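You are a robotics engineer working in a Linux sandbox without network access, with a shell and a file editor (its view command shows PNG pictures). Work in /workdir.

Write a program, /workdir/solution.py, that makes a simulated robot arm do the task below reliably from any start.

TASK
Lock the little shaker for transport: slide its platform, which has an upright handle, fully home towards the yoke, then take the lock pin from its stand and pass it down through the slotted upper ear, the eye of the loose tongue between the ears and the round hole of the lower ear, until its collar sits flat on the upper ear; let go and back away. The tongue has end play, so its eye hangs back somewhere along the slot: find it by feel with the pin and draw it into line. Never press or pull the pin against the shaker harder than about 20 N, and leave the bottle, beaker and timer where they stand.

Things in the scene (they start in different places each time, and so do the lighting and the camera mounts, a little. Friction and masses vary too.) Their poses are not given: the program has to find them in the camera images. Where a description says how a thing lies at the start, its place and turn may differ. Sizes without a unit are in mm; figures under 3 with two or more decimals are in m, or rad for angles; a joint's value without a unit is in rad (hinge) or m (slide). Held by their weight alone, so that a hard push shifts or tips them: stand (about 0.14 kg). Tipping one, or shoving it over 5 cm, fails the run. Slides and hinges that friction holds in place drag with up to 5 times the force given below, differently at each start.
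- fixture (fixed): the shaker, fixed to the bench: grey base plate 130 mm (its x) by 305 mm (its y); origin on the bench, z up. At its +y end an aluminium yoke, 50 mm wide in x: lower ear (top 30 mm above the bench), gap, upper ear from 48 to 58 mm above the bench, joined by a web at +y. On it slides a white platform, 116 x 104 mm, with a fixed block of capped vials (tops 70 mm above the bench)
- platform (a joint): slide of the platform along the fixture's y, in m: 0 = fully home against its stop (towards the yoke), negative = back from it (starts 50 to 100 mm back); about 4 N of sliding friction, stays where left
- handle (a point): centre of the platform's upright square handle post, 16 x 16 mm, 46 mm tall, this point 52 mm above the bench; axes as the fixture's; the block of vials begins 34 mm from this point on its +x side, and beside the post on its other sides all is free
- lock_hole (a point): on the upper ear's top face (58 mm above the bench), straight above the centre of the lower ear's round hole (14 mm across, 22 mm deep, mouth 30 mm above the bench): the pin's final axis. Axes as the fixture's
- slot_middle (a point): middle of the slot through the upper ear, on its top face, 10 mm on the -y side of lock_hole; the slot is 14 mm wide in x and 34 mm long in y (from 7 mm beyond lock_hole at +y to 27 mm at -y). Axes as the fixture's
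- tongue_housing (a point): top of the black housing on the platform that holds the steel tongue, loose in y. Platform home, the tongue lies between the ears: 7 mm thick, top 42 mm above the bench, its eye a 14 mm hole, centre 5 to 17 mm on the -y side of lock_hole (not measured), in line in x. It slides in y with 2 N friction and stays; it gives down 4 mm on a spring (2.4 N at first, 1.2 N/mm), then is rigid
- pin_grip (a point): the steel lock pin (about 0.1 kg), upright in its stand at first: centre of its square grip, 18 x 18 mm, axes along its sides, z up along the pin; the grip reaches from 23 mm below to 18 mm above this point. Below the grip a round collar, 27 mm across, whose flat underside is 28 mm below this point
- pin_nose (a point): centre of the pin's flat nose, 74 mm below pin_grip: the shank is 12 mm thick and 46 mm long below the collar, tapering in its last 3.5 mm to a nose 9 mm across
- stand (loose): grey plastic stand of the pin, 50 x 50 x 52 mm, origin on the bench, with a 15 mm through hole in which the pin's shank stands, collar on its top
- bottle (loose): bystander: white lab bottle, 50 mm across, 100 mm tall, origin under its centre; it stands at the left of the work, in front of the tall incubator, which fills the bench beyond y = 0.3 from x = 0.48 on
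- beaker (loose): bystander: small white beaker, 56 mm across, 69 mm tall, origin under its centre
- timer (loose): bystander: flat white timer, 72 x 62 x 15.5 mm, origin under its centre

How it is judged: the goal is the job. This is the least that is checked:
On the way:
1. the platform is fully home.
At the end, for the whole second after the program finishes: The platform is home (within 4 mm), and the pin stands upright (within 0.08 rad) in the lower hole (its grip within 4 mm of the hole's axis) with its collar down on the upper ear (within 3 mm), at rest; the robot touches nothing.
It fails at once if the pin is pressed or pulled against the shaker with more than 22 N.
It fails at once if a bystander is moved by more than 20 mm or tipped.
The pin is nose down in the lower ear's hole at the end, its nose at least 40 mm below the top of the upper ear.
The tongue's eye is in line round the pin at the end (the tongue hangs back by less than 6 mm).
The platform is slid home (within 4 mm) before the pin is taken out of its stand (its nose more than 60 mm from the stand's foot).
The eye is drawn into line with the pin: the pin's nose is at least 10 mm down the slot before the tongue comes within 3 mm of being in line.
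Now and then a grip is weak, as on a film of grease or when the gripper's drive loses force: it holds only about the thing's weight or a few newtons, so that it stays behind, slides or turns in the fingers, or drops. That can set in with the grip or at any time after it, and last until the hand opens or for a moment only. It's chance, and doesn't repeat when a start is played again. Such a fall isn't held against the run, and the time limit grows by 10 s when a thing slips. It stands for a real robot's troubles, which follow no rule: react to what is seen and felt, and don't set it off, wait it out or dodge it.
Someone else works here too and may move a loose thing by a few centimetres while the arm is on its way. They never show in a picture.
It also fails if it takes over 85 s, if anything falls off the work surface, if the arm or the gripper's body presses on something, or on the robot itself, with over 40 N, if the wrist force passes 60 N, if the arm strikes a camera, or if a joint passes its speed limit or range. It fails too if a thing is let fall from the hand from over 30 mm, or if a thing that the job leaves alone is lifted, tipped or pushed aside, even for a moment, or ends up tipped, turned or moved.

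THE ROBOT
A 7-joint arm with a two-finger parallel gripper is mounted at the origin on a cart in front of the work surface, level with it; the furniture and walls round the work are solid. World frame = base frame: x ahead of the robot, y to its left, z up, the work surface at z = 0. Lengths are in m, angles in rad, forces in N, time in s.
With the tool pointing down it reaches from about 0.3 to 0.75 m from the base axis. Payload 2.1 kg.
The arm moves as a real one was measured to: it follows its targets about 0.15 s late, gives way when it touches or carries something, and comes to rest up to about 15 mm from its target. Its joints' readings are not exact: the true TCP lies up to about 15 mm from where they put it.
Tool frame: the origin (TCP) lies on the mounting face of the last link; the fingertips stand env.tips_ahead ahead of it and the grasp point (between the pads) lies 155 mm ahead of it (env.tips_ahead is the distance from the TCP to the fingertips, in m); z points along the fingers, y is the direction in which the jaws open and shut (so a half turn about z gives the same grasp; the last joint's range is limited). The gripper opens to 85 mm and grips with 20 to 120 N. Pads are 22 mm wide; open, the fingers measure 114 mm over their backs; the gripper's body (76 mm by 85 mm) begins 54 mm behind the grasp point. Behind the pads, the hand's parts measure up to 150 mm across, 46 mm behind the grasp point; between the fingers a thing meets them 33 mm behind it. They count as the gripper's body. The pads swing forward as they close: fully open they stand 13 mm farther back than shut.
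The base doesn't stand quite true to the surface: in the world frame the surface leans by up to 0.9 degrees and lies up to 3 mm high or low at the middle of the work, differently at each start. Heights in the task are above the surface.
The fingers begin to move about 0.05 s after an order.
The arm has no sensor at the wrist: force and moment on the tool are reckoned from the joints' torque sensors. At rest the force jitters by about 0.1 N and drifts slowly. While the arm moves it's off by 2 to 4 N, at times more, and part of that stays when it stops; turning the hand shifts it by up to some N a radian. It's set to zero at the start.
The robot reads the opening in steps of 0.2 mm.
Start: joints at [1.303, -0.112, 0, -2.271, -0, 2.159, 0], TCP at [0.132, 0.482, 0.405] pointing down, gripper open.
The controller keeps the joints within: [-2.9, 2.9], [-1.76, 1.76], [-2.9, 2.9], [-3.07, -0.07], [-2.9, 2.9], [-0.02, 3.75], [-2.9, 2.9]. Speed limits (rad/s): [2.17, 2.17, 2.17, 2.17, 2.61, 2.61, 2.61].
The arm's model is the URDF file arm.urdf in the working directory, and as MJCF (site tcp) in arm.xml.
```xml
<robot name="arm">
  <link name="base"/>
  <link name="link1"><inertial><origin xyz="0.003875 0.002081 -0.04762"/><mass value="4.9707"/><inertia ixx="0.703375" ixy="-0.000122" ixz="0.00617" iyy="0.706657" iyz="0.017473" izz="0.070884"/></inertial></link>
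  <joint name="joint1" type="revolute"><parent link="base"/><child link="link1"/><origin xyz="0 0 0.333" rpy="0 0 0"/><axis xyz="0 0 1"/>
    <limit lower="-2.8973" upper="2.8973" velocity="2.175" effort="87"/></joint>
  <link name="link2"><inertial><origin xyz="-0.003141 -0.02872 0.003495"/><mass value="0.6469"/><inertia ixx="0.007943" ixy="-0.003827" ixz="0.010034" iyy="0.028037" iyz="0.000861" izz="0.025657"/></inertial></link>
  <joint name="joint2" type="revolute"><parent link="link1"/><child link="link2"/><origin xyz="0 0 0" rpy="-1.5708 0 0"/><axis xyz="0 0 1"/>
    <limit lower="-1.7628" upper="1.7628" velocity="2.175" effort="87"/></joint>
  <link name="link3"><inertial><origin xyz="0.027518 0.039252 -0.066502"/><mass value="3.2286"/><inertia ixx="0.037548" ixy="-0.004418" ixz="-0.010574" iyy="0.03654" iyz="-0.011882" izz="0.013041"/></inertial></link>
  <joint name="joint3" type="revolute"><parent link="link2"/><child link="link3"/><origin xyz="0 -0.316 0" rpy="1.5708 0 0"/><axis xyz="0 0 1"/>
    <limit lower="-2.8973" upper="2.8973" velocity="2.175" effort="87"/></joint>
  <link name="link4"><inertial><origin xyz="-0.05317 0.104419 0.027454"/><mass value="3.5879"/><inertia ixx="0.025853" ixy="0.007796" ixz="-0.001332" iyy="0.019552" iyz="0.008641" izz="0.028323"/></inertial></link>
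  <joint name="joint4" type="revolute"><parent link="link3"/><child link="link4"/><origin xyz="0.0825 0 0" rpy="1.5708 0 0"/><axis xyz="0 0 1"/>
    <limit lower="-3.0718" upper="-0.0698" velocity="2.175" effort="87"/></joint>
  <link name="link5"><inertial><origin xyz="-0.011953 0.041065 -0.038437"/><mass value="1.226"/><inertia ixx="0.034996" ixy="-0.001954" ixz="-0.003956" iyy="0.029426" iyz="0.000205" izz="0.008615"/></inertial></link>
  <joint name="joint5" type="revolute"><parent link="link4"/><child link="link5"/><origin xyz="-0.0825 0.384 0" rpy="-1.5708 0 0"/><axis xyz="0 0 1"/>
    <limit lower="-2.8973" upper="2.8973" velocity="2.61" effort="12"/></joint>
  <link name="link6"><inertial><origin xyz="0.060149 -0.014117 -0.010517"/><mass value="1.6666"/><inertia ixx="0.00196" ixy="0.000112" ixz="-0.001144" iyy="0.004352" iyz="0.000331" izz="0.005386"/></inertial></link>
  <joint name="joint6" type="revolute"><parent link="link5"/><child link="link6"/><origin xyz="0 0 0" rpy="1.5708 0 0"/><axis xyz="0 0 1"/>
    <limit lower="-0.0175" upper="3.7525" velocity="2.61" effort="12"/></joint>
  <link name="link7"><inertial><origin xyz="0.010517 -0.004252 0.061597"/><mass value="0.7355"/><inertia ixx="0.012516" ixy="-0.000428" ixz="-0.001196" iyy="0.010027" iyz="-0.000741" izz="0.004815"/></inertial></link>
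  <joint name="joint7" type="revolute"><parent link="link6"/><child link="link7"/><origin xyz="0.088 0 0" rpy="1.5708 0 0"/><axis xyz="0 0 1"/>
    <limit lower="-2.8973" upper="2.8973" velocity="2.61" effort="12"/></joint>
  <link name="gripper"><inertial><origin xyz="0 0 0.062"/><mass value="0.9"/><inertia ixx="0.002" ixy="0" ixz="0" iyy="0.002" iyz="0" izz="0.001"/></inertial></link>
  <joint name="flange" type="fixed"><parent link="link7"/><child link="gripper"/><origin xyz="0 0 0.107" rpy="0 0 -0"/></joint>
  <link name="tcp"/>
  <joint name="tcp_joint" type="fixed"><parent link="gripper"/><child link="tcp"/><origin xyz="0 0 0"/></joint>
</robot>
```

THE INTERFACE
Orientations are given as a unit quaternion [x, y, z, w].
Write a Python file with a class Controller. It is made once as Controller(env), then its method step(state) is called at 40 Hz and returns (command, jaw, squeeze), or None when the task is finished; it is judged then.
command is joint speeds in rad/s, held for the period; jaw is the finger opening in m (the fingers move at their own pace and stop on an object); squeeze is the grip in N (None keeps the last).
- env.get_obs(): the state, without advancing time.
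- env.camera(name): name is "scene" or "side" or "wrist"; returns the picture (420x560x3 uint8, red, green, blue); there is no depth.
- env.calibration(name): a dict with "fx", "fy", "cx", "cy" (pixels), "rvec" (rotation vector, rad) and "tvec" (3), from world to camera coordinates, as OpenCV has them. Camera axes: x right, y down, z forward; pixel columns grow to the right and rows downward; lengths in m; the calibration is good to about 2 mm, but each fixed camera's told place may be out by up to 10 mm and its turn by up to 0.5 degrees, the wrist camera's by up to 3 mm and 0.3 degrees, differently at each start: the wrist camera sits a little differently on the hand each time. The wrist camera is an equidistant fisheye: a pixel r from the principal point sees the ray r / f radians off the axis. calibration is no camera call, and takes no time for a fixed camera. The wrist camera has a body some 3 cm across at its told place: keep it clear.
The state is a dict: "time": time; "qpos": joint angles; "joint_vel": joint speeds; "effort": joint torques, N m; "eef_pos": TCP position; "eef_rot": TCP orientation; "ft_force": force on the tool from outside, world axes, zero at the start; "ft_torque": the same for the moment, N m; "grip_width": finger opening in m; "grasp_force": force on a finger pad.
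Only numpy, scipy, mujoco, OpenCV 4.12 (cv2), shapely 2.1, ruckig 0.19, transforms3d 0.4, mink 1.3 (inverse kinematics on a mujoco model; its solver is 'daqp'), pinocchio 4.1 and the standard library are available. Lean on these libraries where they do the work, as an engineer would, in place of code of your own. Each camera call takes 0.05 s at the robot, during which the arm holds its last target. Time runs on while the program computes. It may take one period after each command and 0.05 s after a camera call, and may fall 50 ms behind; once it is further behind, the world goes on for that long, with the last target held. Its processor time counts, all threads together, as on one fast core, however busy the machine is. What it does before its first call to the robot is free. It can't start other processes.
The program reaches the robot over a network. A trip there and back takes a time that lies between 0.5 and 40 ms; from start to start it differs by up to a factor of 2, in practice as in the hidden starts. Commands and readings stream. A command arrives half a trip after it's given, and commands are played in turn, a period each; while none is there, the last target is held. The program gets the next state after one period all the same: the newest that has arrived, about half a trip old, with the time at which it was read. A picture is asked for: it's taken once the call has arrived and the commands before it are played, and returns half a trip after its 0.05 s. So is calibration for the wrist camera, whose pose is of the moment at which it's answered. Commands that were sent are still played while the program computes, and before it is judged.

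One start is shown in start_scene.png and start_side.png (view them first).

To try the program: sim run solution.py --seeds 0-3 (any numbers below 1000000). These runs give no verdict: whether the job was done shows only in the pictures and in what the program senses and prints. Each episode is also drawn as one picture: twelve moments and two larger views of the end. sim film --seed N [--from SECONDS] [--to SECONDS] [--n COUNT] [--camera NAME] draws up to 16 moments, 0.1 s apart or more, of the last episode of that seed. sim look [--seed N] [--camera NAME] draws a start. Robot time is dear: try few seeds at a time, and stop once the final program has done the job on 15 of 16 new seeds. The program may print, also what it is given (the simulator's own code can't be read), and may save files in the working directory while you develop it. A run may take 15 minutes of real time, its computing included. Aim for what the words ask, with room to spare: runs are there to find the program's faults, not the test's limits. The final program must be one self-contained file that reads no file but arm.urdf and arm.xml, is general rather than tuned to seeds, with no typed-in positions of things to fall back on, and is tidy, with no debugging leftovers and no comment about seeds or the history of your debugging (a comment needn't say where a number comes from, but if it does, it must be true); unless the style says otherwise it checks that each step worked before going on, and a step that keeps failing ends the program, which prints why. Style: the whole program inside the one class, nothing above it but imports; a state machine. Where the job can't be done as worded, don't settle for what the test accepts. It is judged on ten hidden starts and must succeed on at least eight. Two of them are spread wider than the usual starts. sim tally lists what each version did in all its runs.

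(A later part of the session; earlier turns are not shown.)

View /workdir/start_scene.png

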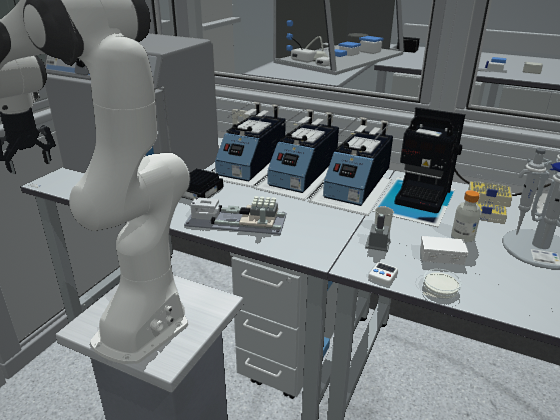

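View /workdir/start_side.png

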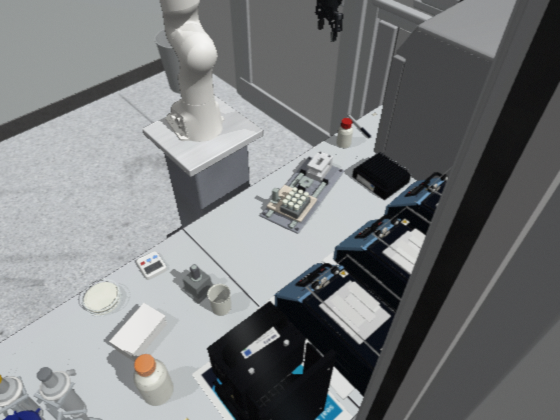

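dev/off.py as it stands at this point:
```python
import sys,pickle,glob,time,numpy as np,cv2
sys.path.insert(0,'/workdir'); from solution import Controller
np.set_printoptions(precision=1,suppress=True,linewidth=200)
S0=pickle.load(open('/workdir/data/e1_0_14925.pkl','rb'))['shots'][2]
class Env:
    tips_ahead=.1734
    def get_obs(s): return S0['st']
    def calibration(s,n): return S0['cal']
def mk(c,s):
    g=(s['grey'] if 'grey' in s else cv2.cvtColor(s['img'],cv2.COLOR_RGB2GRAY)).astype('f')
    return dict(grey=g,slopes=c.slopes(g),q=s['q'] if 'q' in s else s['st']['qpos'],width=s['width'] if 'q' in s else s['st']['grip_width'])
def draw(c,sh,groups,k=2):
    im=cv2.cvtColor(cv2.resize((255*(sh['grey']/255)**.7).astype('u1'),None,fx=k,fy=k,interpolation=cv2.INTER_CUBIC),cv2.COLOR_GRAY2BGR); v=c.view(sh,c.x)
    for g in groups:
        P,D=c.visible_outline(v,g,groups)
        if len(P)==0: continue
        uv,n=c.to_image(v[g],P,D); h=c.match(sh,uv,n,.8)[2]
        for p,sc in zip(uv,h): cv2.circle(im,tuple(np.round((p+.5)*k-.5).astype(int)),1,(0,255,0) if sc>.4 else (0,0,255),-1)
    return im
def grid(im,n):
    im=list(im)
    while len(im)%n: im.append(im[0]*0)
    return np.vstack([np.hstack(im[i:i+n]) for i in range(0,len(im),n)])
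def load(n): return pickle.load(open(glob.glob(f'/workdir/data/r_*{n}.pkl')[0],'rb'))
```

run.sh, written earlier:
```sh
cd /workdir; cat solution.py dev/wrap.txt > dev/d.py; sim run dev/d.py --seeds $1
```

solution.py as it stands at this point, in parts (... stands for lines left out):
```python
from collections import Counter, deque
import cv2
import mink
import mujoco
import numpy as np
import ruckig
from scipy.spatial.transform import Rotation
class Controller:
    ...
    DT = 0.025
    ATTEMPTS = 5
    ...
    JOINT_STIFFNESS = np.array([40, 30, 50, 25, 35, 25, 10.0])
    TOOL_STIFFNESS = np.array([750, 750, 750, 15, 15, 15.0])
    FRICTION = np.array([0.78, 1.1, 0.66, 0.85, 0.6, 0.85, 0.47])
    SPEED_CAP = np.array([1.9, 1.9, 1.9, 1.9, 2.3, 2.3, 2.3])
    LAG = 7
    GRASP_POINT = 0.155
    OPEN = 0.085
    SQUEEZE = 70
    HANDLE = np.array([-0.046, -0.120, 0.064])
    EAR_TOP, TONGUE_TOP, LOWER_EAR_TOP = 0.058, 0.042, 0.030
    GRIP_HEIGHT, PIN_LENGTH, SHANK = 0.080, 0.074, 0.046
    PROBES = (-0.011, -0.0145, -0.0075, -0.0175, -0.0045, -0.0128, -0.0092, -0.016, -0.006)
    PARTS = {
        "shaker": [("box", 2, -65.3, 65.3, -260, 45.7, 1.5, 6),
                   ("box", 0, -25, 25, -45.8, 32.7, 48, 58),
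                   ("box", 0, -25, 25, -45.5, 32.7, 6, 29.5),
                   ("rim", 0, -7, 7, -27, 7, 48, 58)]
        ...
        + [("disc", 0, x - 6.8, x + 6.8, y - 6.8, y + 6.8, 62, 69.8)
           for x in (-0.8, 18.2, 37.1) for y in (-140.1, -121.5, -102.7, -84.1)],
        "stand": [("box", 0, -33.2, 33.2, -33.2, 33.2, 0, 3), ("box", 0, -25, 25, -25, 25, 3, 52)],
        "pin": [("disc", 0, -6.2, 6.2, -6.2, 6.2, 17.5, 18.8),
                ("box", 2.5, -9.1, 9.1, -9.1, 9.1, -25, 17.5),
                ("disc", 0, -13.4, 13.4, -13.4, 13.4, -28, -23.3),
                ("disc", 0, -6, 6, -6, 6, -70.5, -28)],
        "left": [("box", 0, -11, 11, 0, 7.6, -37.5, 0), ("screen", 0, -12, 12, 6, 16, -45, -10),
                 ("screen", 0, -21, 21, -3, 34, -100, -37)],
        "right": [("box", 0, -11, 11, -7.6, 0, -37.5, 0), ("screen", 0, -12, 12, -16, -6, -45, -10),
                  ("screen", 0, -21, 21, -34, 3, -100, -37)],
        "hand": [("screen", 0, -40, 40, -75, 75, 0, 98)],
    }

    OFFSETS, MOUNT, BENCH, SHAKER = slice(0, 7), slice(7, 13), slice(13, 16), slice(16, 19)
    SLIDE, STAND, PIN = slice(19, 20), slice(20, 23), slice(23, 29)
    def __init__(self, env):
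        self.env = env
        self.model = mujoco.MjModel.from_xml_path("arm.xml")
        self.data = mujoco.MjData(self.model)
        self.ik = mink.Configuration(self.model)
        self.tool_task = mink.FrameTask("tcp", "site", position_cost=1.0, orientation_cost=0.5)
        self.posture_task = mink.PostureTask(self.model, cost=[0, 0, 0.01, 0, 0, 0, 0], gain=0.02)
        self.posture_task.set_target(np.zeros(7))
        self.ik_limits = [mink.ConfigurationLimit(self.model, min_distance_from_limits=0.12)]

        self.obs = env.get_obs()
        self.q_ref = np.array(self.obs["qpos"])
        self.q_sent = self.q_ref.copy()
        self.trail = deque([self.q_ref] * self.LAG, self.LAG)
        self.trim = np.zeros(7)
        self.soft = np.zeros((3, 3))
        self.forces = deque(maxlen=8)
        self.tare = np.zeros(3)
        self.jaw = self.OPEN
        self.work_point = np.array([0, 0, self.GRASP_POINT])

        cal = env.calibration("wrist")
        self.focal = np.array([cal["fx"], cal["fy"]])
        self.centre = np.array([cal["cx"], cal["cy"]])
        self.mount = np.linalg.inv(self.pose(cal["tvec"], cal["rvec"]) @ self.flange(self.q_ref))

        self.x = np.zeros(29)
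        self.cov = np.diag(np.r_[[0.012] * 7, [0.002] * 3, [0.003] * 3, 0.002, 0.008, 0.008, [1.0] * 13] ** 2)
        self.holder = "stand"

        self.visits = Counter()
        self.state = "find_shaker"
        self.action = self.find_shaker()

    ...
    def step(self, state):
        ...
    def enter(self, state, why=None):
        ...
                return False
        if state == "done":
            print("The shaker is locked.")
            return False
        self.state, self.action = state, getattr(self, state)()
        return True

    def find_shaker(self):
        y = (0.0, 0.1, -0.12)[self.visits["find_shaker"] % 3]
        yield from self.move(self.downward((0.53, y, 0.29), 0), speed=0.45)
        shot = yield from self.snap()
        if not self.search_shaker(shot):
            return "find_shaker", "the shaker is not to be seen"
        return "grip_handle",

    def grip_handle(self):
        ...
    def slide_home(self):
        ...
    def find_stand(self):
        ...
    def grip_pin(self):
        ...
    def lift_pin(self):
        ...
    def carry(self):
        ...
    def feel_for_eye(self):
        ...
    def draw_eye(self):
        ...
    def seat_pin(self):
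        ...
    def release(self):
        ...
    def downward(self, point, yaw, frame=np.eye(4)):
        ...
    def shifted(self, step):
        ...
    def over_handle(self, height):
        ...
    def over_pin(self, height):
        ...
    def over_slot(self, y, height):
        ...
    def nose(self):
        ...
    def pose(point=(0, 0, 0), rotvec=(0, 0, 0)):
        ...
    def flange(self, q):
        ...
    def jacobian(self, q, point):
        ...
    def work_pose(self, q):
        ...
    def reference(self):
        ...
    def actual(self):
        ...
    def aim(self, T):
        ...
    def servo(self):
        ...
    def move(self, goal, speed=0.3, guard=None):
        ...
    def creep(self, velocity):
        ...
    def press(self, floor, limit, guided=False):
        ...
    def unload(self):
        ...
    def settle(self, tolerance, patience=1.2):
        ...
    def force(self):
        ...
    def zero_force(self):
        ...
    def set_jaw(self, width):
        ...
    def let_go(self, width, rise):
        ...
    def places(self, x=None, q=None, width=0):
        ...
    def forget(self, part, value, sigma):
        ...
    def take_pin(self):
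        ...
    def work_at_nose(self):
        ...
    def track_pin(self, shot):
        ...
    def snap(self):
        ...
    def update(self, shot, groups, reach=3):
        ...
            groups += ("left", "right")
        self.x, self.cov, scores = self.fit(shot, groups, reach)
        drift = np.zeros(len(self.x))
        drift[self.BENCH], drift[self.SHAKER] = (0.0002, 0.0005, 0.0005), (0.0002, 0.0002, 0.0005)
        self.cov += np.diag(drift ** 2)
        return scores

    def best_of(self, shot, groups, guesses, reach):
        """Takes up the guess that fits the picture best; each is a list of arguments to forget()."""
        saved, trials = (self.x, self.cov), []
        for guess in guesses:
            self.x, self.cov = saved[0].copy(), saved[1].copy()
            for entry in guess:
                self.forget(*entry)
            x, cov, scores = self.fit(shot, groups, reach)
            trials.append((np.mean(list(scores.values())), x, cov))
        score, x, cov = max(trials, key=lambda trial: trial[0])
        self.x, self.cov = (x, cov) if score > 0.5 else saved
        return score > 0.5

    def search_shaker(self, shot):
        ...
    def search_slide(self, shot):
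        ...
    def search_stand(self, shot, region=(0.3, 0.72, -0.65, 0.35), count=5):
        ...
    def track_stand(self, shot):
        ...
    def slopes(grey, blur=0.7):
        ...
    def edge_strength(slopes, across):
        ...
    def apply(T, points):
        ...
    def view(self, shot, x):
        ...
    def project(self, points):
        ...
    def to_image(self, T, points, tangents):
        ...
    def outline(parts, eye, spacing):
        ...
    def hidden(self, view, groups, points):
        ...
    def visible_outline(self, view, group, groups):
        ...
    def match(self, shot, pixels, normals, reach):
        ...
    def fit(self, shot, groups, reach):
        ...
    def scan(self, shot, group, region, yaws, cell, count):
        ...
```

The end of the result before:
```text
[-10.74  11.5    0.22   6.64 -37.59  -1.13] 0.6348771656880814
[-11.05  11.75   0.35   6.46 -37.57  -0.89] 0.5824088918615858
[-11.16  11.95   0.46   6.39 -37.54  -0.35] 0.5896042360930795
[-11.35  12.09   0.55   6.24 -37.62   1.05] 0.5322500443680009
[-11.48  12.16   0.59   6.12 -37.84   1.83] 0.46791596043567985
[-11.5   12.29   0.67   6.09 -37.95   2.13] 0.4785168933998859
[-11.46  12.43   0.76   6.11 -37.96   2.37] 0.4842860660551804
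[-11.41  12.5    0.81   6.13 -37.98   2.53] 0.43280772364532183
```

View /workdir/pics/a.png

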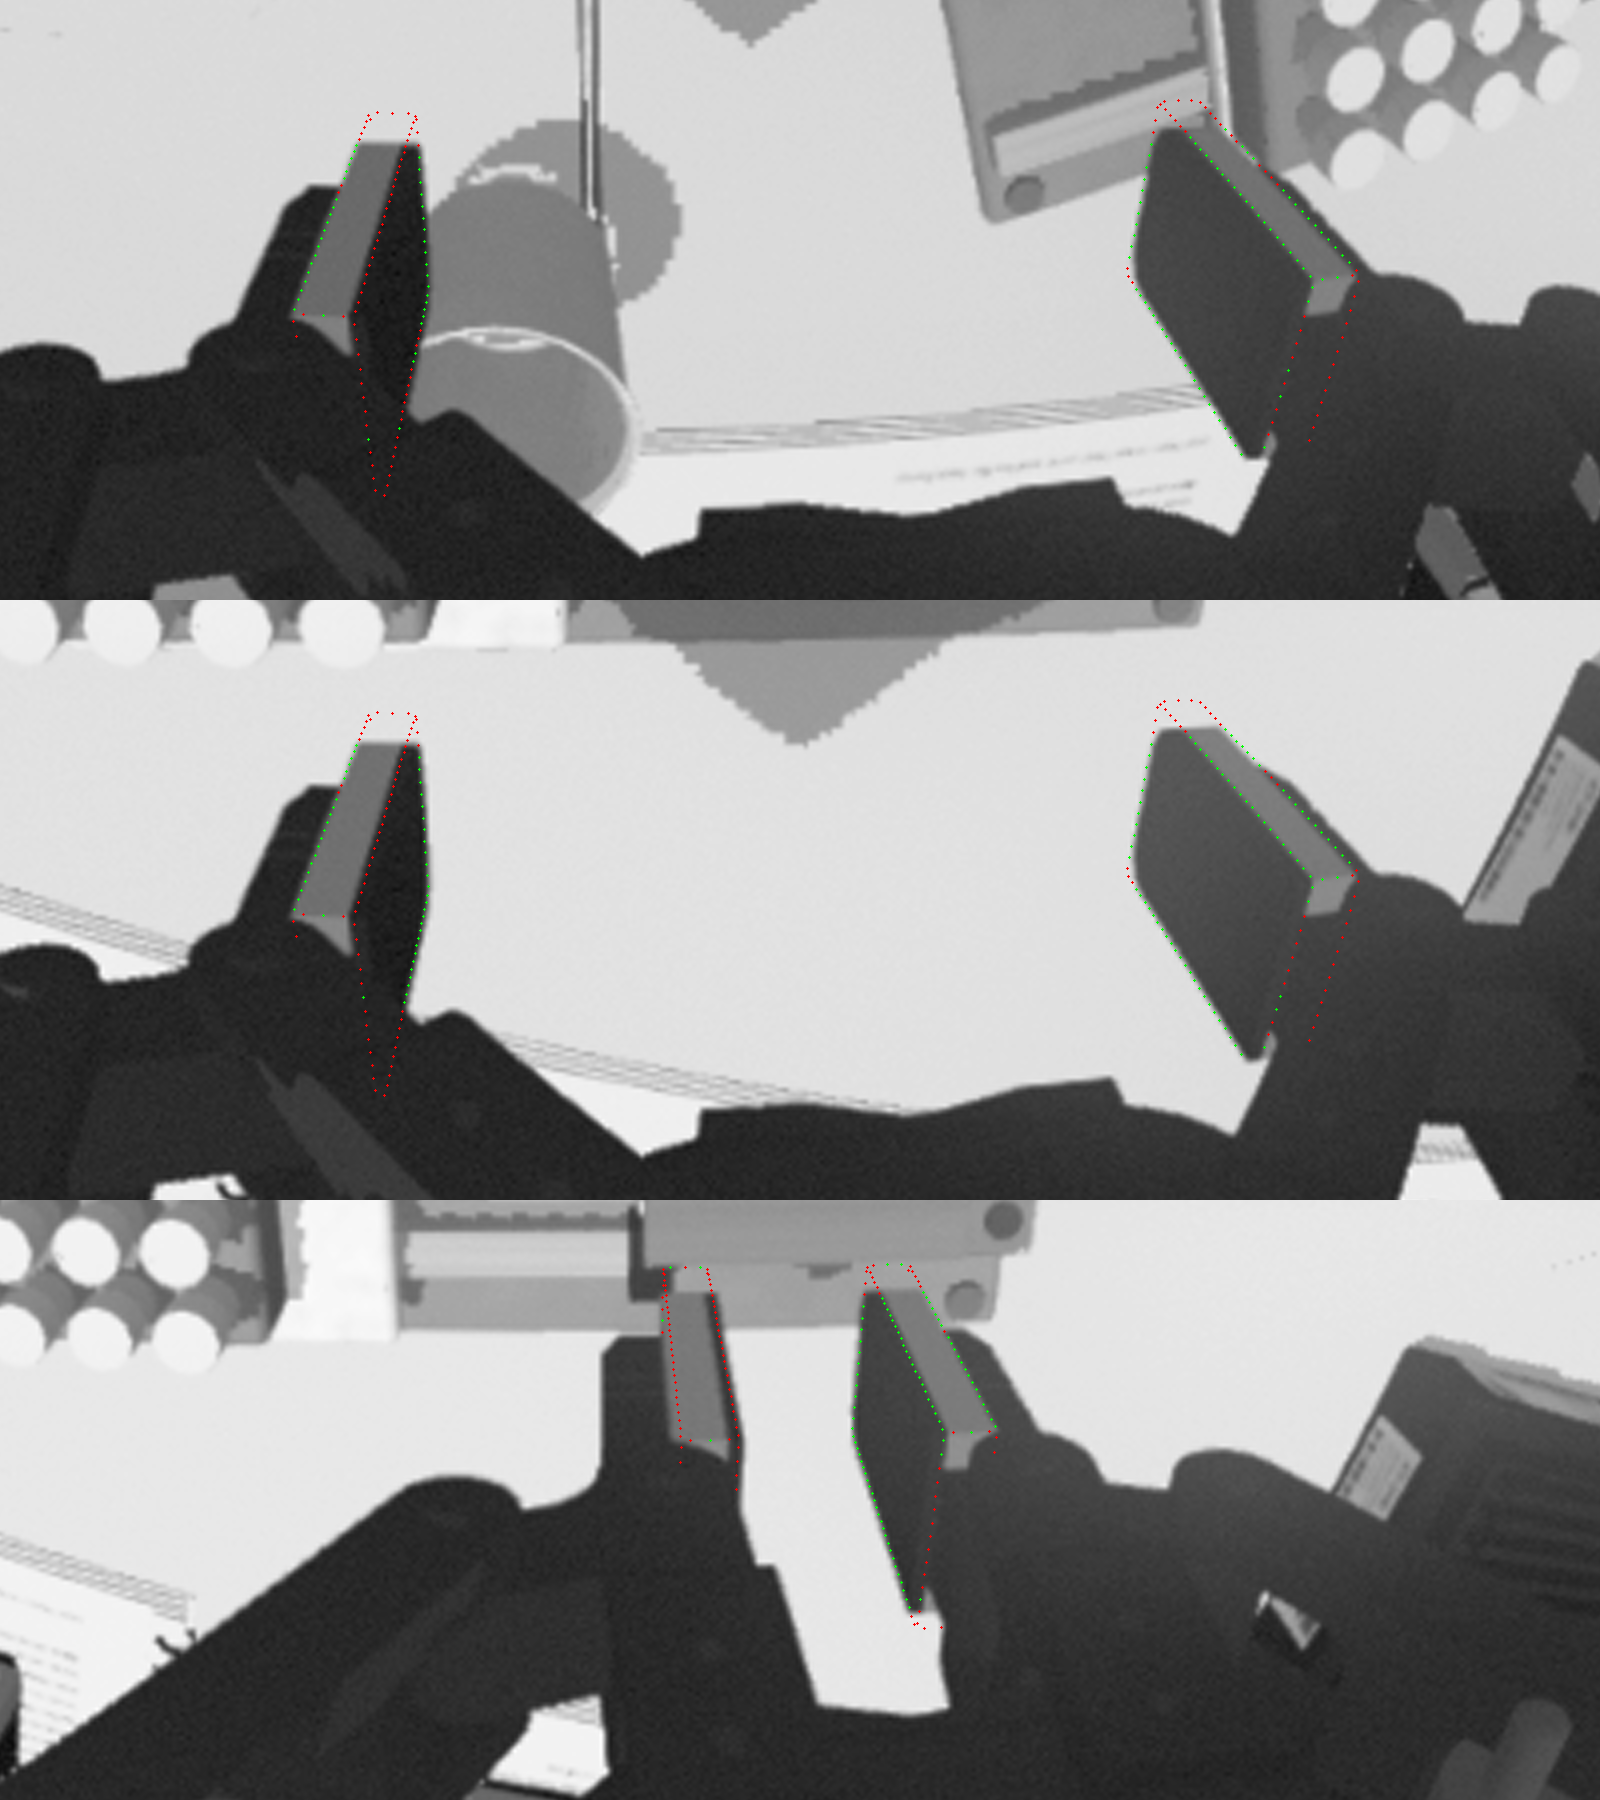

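```bash
cd /workdir; cat > dev/t6.py <<'E'
from off import *
from scipy.optimize import least_squares
W=[s for s in pickle.load(open(glob.glob('data/e2_*')[0],'rb'))['shots'] if s['name']=='wrist']
c=Controller(Env()); np.set_printoptions(precision=2)
sh=[mk(c,W[i]) for i in (3,12,13)]
# corner -> list of (view, finger, px)
C=dict(tip_near_in=[(0,'left',410,141),(0,'right',1133,126),(1,'left',567,691),(1,'right',976,686),(2,'left',698,1267),(2,'right',846,1264)],
tip_near_out=[(0,'left',350,141),(0,'right',1194,122),(1,'left',512,691),(1,'right',1032,683),(2,'left',647,1267),(2,'right',903,1263)],
rear_near_out=[(0,'left',286,310),(0,'right',1328,272),(1,'left',494,845),(1,'right',1137,824),(2,'left',653,1413),(2,'right',979,1404)],
rear_far_in=[(0,'right',1221,451),(1,'right',1043,1000),(2,'right',889,1580)],
tip_far_in=[(0,'left',422,285),(0,'right',1110,265),(1,'right',960,824),(2,'right',836,1400),(2,'left',729,1412)])
c.x[7:13]=np.array([1,-.5,.5,2.6,1.7,1.3])/1e3
for k,L in C.items():
    def res(p):
        r=[]
        for i,g,u,v in L:
            P=p*(1,1 if g=='left' else -1,1)/1e3; r+=list(c.project(c.apply(c.view(sh[i],c.x)[g],P[None]))[0]-((u+.5)/3.92-.5+130,(v+.5-588*i)/3.92-.5+230))
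        return r
    s=least_squares(res,np.zeros(3)+.1); print(k,s.x,s.fun)
E
python dev/t6.py
```

```text
tip_near_in [-8.79  0.26  0.49] [ 0.3  -0.47  0.14  0.1  -0.1   0.07  0.02 -0.2  -0.05  0.15  0.02  0.38]
tip_near_out [-10.41   6.6   -2.9 ] [ 0.05 -0.59 -0.24  0.44 -0.05 -0.06  0.45 -0.    0.1   0.08 -0.08  0.18]
rear_near_out [ -9.98   6.88 -36.22] [-0.44 -0.18 -0.23 -0.15 -1.38 -0.22 -0.24 -0.1   1.28  0.44 -0.25  0.23]
rear_far_in [ 11.26   0.12 -36.68] [ 0.22  0.04 -0.48 -0.1   0.26  0.06]
tip_far_in [ 6.08 -2.2  -7.59] [ 2.51  0.72  2.16  0.76  0.06 -0.36 -1.84  0.61 -2.55 -1.77]
```

```bash
cd /workdir; python - <<'E'
s=open('solution.py').read()
a=s.index('        "left": [('); b=s.index('    }\n\n    OFFSETS')
s=s[:a]+'''        "left": [("box", 0, -10.5, 11.3, 0.1, 6.7, -37, -3), ("screen", 0, -7.5, 7.5, 6.7, 14, -45, -7),
                 ("screen", 0, -14, 14, 2, 40, -100, -46)],
        "right": [("box", 0, -10.5, 11.3, -6.7, -0.1, -37, -3), ("screen", 0, -7.5, 7.5, -14, -6.7, -45, -7),
                  ("screen", 0, -14, 14, -40, -2, -100, -46)],
        "hand": [("screen", 0, -30, 30, -75, 75, 0, 80)],
'''+s[b:]
s=s.replace('''        self.state = "find_shaker"
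        self.action = self.find_shaker()''','''        self.state = "find_fingers"
        self.action = self.find_fingers()''')
s=s.replace('''    def find_shaker(self):''','''    def find_fingers(self):
        shot = yield from self.snap()
        guesses = [[(self.MOUNT, (x, y, 0, 0, 0, 0), [0.002] * 3 + [0.003] * 3)]
                   for x in (-0.0015, 0.0015) for y in (-0.002, 0, 0.002)]
        self.best_of(shot, ("left", "right"), guesses, 4, 0.3)
        return "find_shaker",

    def find_shaker(self):''')
s=s.replace("def best_of(self, shot, groups, guesses, reach):","def best_of(self, shot, groups, guesses, reach, least=0.5):").replace("if score > 0.5 else saved\n        return score > 0.5","if score > least else saved\n        return score > least")
open('solution.py','w').write(s)
E
cat > dev/show.py <<'E'
from off import *
D=load(sys.argv[1]); c=Controller(Env())
if '-q' not in sys.argv: print('\n'.join(m for m in D['msgs'] if '-f' in sys.argv or ' fit' not in m))
ims=[]
for i,s in enumerate(D['shots']):
    if 'x' not in s: continue
    c.x=s['x']; c.holder=s['holder']; sh=mk(c,s)
    g=['left','right','pin']+(['stand'] if s['holder']=='stand' else [])+['shaker','platform']
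    im=draw(c,sh,g,1.5); cv2.putText(im,'%d %s %.1f'%(i,s['state'],s['t']),(5,20),0,.7,(255,0,0),2); ims.append(im)
sel=[a for a in sys.argv[2:] if a[0]!='-']
if sel: ims=[ims[int(a)] for a in sel]
print(D['shots'][-1].get('x',0)*1e3)
cv2.imwrite('/workdir/pics/a.png',grid(ims,3 if len(ims)>4 else 2))
E
bash dev/run.sh 1
```

```text
seed 1: ran (56.9 s, 3.25 s of it while the program computed)
  peaks (forces smoothed over 0.04 s; joint_speed as a share of its limit): {'wrist_N': 22.5, 'joint_speed': 0.5}
  printed:
    6.0 s, grip_handle: the platform is not where it was seen
    10.5 s, grip_handle: the platform is not where it was seen
    data/r_15099757.pkl
    15.0 s, grip_handle: the platform is not where it was seen
    The shaker is locked.
seed 1 drawn, picture: /workdir/pics/film_6_1.png
1 run
```

```bash
cd /workdir; python dev/show.py 9757 -f
```

View /workdir/pics/a.png

View /workdir/pics/film_6_1.png

```text
0.3   fit 0 {'left': 0.19, 'right': 0.25} [0. 0. 0. 0. 0. 0. 0. 0. 0. 0. 0. 0. 0.]
0.3   fit 0 {'left': 0.21, 'right': 0.29} [0. 0. 0. 0. 0. 0. 0. 0. 0. 0. 0. 0. 0.]
0.3   fit 0 {'left': 0.41, 'right': 0.45} [0. 0. 0. 0. 0. 0. 0. 0. 0. 0. 0. 0. 0.]
0.3   fit 0 {'left': 0.43, 'right': 0.46} [0. 0. 0. 0. 0. 0. 0. 0. 0. 0. 0. 0. 0.]
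0.3   fit 0 {'left': 0.43, 'right': 0.45} [0. 0. 0. 0. 0. 0. 0. 0. 0. 0. 0. 0. 0.]
0.3   fit 0 {'left': 0.45, 'right': 0.44} [0. 0. 0. 0. 0. 0. 0. 0. 0. 0. 0. 0. 0.]
0.3 >> ('find_shaker',)
3.4   fit 1 {'shaker': 0.56} [495.3   9.  292.5   0.    0.    0.    0.    0.    0.    0.    0.    0.    0. ]
3.4   fit 1 {'shaker': 0.56} [495.1  11.5 295.8   0.    0.    0.    0.    0.    0.    0.    0.    0.    0. ]
3.4   fit 1 {'shaker': 0.56} [495.7   6.5 289.2   0.    0.    0.    0.    0.    0.    0.    0.    0.    0. ]
3.4   fit 1 {'shaker': 0.7, 'platform': 0.7, 'left': 0.46, 'right': 0.41} [495.9   7.1 286.6 -51.7   0.    0.    0.    0.    0.    0.    0.    0.    0. ]
3.4 >> ('grip_handle',)
6.0   fit 2 {'shaker': 0.15, 'platform': 0.15, 'left': 0.5, 'right': 0.42} [496.7  11.  283.  -51.7   0.    0.    0.    0.    0.    0.    0.    0.    0. ]
6.0 >> ('find_shaker', 'the platform is not where it was seen')
7.9   fit 3 {'shaker': 0.58} [496.4  11.  283.1 -51.7   0.    0.    0.    0.    0.    0.    0.    0.    0. ]
7.9   fit 3 {'shaker': 0.58} [496.4  11.5 283.9 -51.7   0.    0.    0.    0.    0.    0.    0.    0.    0. ]
7.9   fit 3 {'shaker': 0.58} [496.2  10.8 283.  -51.7   0.    0.    0.    0.    0.    0.    0.    0.    0. ]
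7.9   fit 3 {'shaker': 0.71, 'platform': 0.71, 'left': 0.48, 'right': 0.38} [496.3  12.  285.4 -51.7   0.    0.    0.    0.    0.    0.    0.    0.    0. ]
7.9 >> ('grip_handle',)
10.5   fit 4 {'shaker': 0.17, 'platform': 0.19, 'left': 0.51, 'right': 0.42} [493.8  13.7 290.4 -51.6   0.    0.    0.    0.    0.    0.    0.    0.    0. ]
10.5 >> ('find_shaker', 'the platform is not where it was seen')
12.4   fit 5 {'shaker': 0.57} [493.9  13.8 290.8 -51.6   0.    0.    0.    0.    0.    0.    0.    0.    0. ]
12.4   fit 5 {'shaker': 0.57} [494.   14.2 291.3 -51.6   0.    0.    0.    0.    0.    0.    0.    0.    0. ]
12.4   fit 5 {'shaker': 0.57} [493.9  13.5 290.3 -51.6   0.    0.    0.    0.    0.    0.    0.    0.    0. ]
12.4   fit 5 {'shaker': 0.7, 'platform': 0.71, 'left': 0.49, 'right': 0.38} [493.9  14.5 292.1 -51.8   0.    0.    0.    0.    0.    0.    0.    0.    0. ]
12.4 >> ('grip_handle',)
15.0   fit 6 {'shaker': 0.24, 'platform': 0.2, 'left': 0.52, 'right': 0.42} [490.8  16.  294.9 -51.6   0.    0.    0.    0.    0.    0.    0.    0.    0. ]
15.0 >> ('find_shaker', 'the platform is not where it was seen')
16.5   fit 7 {'shaker': 0.57} [491.8  16.7 297.  -51.6   0.    0.    0.    0.    0.    0.    0.    0.    0. ]
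16.5   fit 7 {'shaker': 0.57} [491.8  17.  297.3 -51.6   0.    0.    0.    0.    0.    0.    0.    0.    0. ]
16.5   fit 7 {'shaker': 0.57} [491.7  16.3 296.5 -51.6   0.    0.    0.    0.    0.    0.    0.    0.    0. ]
16.5   fit 7 {'shaker': 0.7, 'platform': 0.72, 'left': 0.49, 'right': 0.33} [491.6  16.  295.6 -52.    0.    0.    0.    0.    0.    0.    0.    0.    0. ]
16.5 >> ('grip_handle',)
19.2   fit 8 {'shaker': 0.4, 'platform': 0.48, 'left': 0.51, 'right': 0.42} [485.8  12.1 287.3 -51.8   0.    0.    0.    0.    0.    0.    0.    0.    0. ]
22.0 >> ('slide_home',)
23.9   stop nose [ -44.3 -119.5   63.6] F [  8.2 -18.1  -4.2]
26.6   fit 9 {'shaker': 0.65, 'platform': 0.58, 'left': 0.5, 'right': 0.41} [487.2  13.6 287.    0.4   0.    0.    0.    0.    0.    0.    0.    0.    0. ]
26.6 >> ('find_stand',)
28.3   fit 10 {'stand': 0.69, 'pin': 0.69} [ 487.7   13.9  286.4    0.4  486.1 -343.4  -73.8    0.    -0.     0.     0.1   -0.    31.5]
28.3   fit 10 {'stand': 0.45, 'pin': 0.11} [ 487.2   14.   287.5    0.4  486.3 -336.3  -69.9   -0.3    0.2   -0.     0.     0.   103. ]
28.3   fit 10 {'stand': 0.25, 'pin': 0.1} [ 487.4   13.8  286.9    0.4  486.4 -103.8  321.7    1.1   -0.1    0.    -0.    -0.1    0.1]
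28.3   fit 10 {'stand': 0.28, 'pin': 0.09} [487.5  13.3 285.7   0.4 478.1 -79.5 316.4   0.1   0.3   0.   -0.    0.1 139.1]
28.3   fit 10 {'stand': 0.3, 'pin': 0.11} [ 486.9   13.5  287.3    0.4  712.8 -266.9   45.3    0.1   -0.7   -0.    -0.1   -0.   169.2]
28.3 >> ('grip_pin',)
30.1   fit 11 {'stand': 0.75, 'pin': 0.65} [ 487.7   13.8  286.1    0.4  484.8 -342.9  -73.2    0.1    0.    -0.     0.    -0.3   68.9]
30.1   fit 11 {'stand': 0.43, 'pin': 0.18} [ 487.6   13.9  286.3    0.4  503.2 -344.   -72.8   -0.7    2.2    0.     0.2   -0.2  208.5]
30.1   fit 11 {'stand': 0.75, 'pin': 0.65, 'left': 0.5, 'right': 0.43} [ 487.7   13.8  286.     0.4  484.8 -342.9  -73.2    0.1    0.1   -0.     0.1   -0.6   69.5]
31.6   fit 12 {'stand': 0.76, 'pin': 0.65} [ 487.7   13.9  285.9    0.4  484.9 -343.   -74.     0.3    0.3    0.    -0.    -0.3   63.1]
31.6   fit 12 {'stand': 0.45, 'pin': 0.19} [ 487.9   14.   286.     0.4  494.  -343.5  -68.1    0.3    0.9    0.    -0.     0.   169.7]
31.6   fit 12 {'stand': 0.76, 'pin': 0.65, 'left': 0.5, 'right': 0.41} [ 487.7   13.9  285.8    0.4  484.9 -343.   -73.9    0.3    0.3   -0.    -0.    -0.6   64.2]
33.4   fit 13 {'stand': 0.73, 'pin': 0.62} [ 487.7   13.9  285.7    0.4  485.  -343.2  -72.3    0.4    0.4   -0.     0.1   -0.3   42.3]
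33.4   fit 13 {'stand': 0.39, 'pin': 0.04} [ 487.8   13.9  285.6    0.4  474.3 -342.5  -72.9   -0.1   -0.6   -0.     0.1   -0.   -69.6]
33.4   fit 13 {'stand': 0.73, 'pin': 0.62, 'left': 0.49, 'right': 0.4} [ 487.7   14.   285.6    0.4  484.9 -343.2  -72.2    0.4    0.4   -0.     0.2   -0.6   43.1]
34.1 >> ('lift_pin',)
36.7   fit 14 {'pin': 0.49} [ 487.6   14.   285.6    0.4  484.9 -343.2  -72.2   -0.1    0.1   -4.1   -0.4   -6.1   -0.3]
36.7 >> ('carry',)
38.8   fit 15 {'shaker': 0.72, 'platform': 0.76} [ 490.1   15.7  283.7    0.3  485.5 -341.9  -74.8   -0.1    0.1   -4.1   -0.4   -6.4   -0.3]
38.8   fit 15 {'pin': 0.62} [ 490.1   15.7  283.7    0.3  485.5 -341.9  -74.8   -0.1    0.1   -4.1   -0.1   -4.7   -0.5]
40.8   fit 16 {'shaker': 0.72, 'platform': 0.74} [ 490.8   15.3  283.1    0.3  486.4 -342.   -75.1   -0.1    0.1   -4.1   -0.    -4.3   -0.5]
40.8   fit 16 {'pin': 0.61} [ 490.9   15.3  283.1    0.3  486.4 -342.   -75.1   -0.1    0.1   -4.1    0.1   -3.5   -0.7]
40.8 >> ('feel_for_eye',)
44.0   stop nose [  0.7 -11.   36.4] F [-0.4 -0.7  8. ]
46.8   stop nose [ -0.  -14.4  37.2] F [-2.4  0.1  8. ]
50.4   stop nose [ 0.1 -7.6 29.8] F [-3.5 -0.3  9.5]
50.6 >> ('draw_eye',)
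52.0   stop nose [ 0.1  0.5 31.5] F [-0.3 -2.3  0.2]
52.0 >> ('seat_pin',)
53.2   stop nose [ 0.3  1.2 11.9] F [-3.   1.  12.3]
53.4 >> ('release',)
55.5 >> ('done',)
[   5.7   -1.5   -1.3   -8.7   18.1   -2.4    9.8    1.    -0.4   -0.2    2.8    0.6    0.     1.3   -3.8    4.9  490.9   15.3  283.1    0.3  486.4 -342.   -75.1   -0.1    0.1   -4.1    0.1   -3.5
   -0.7]
```

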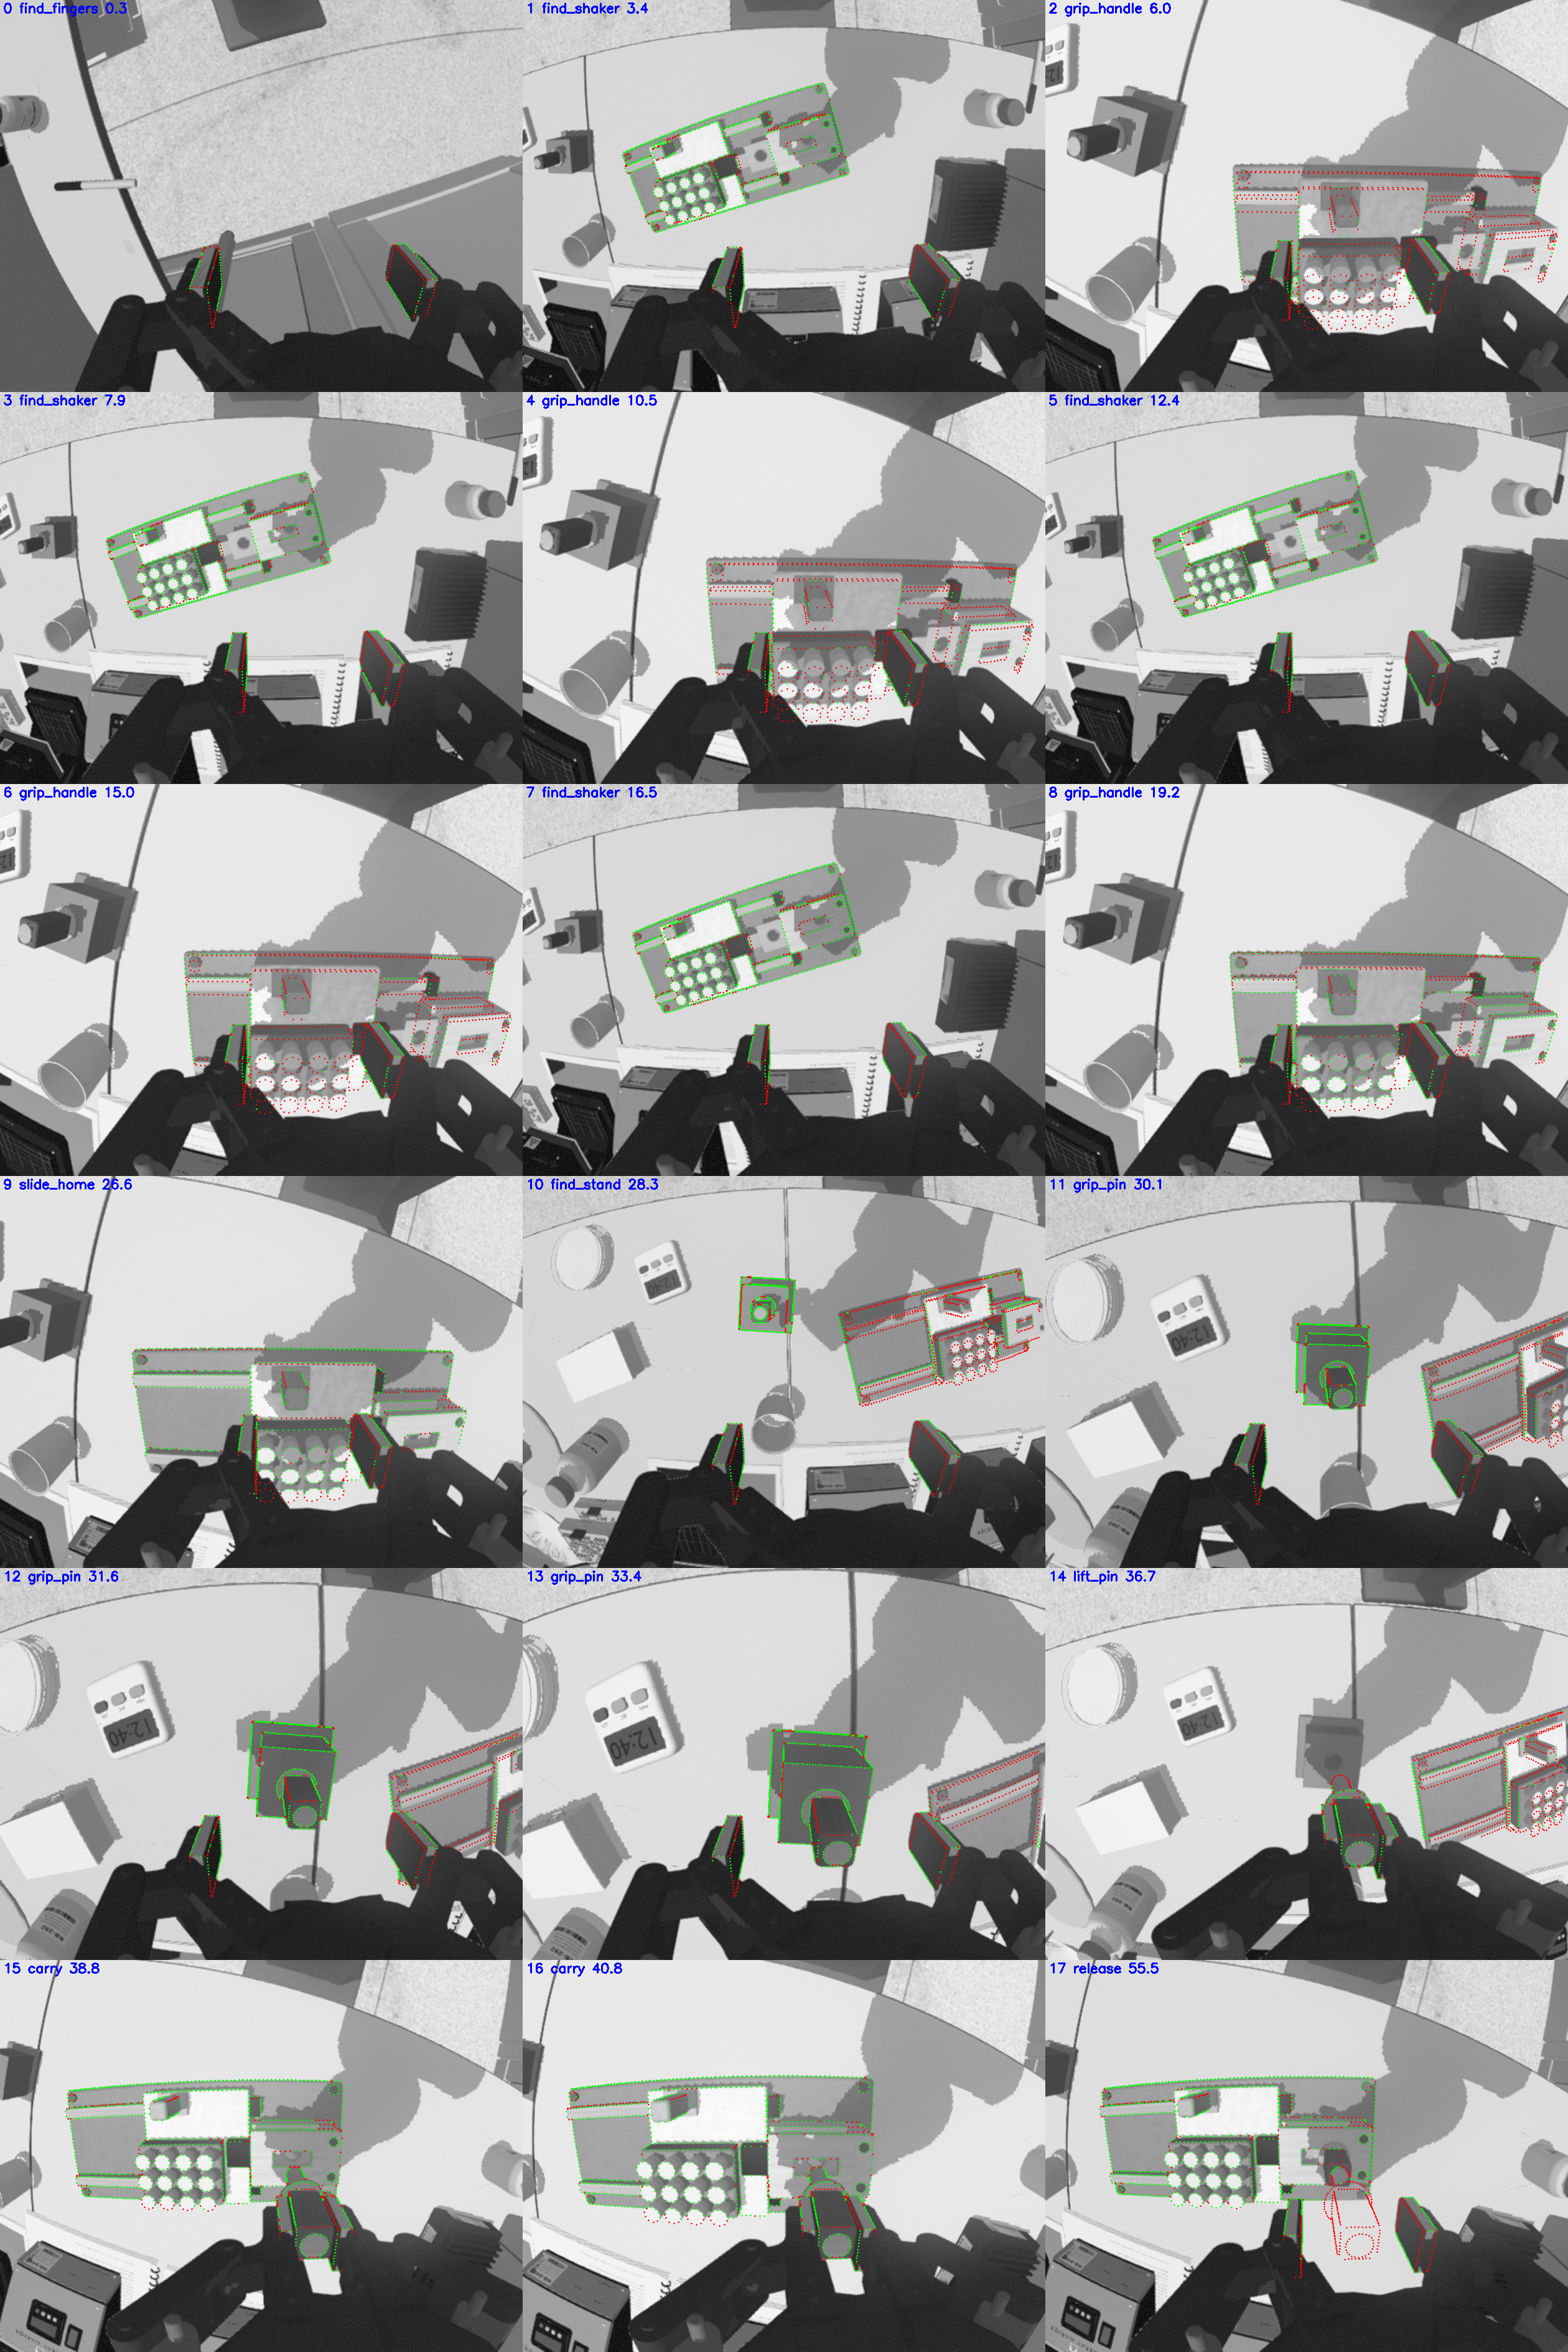

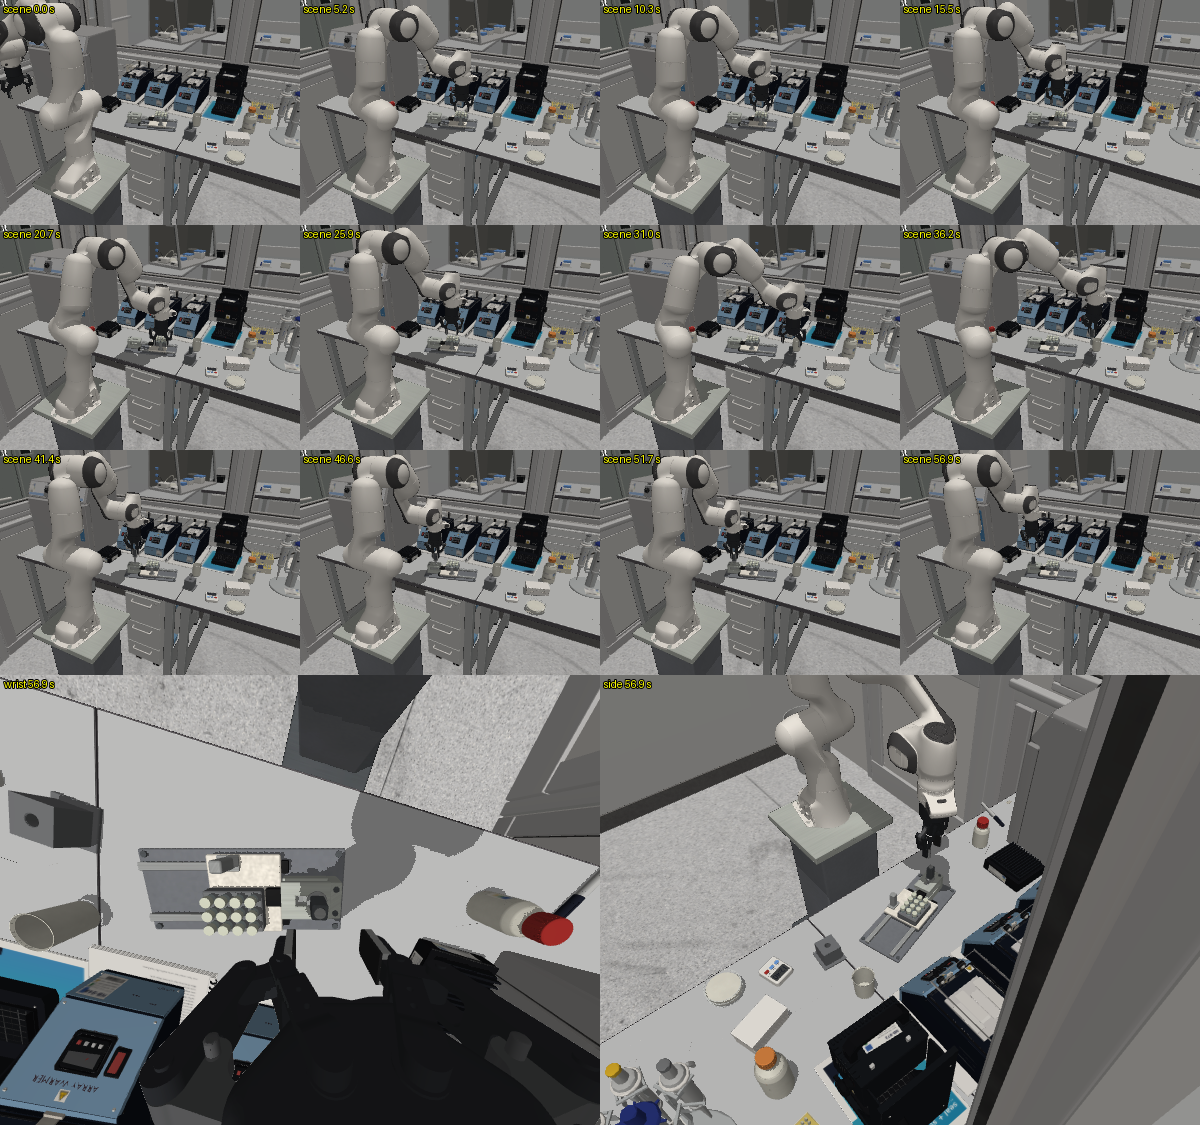

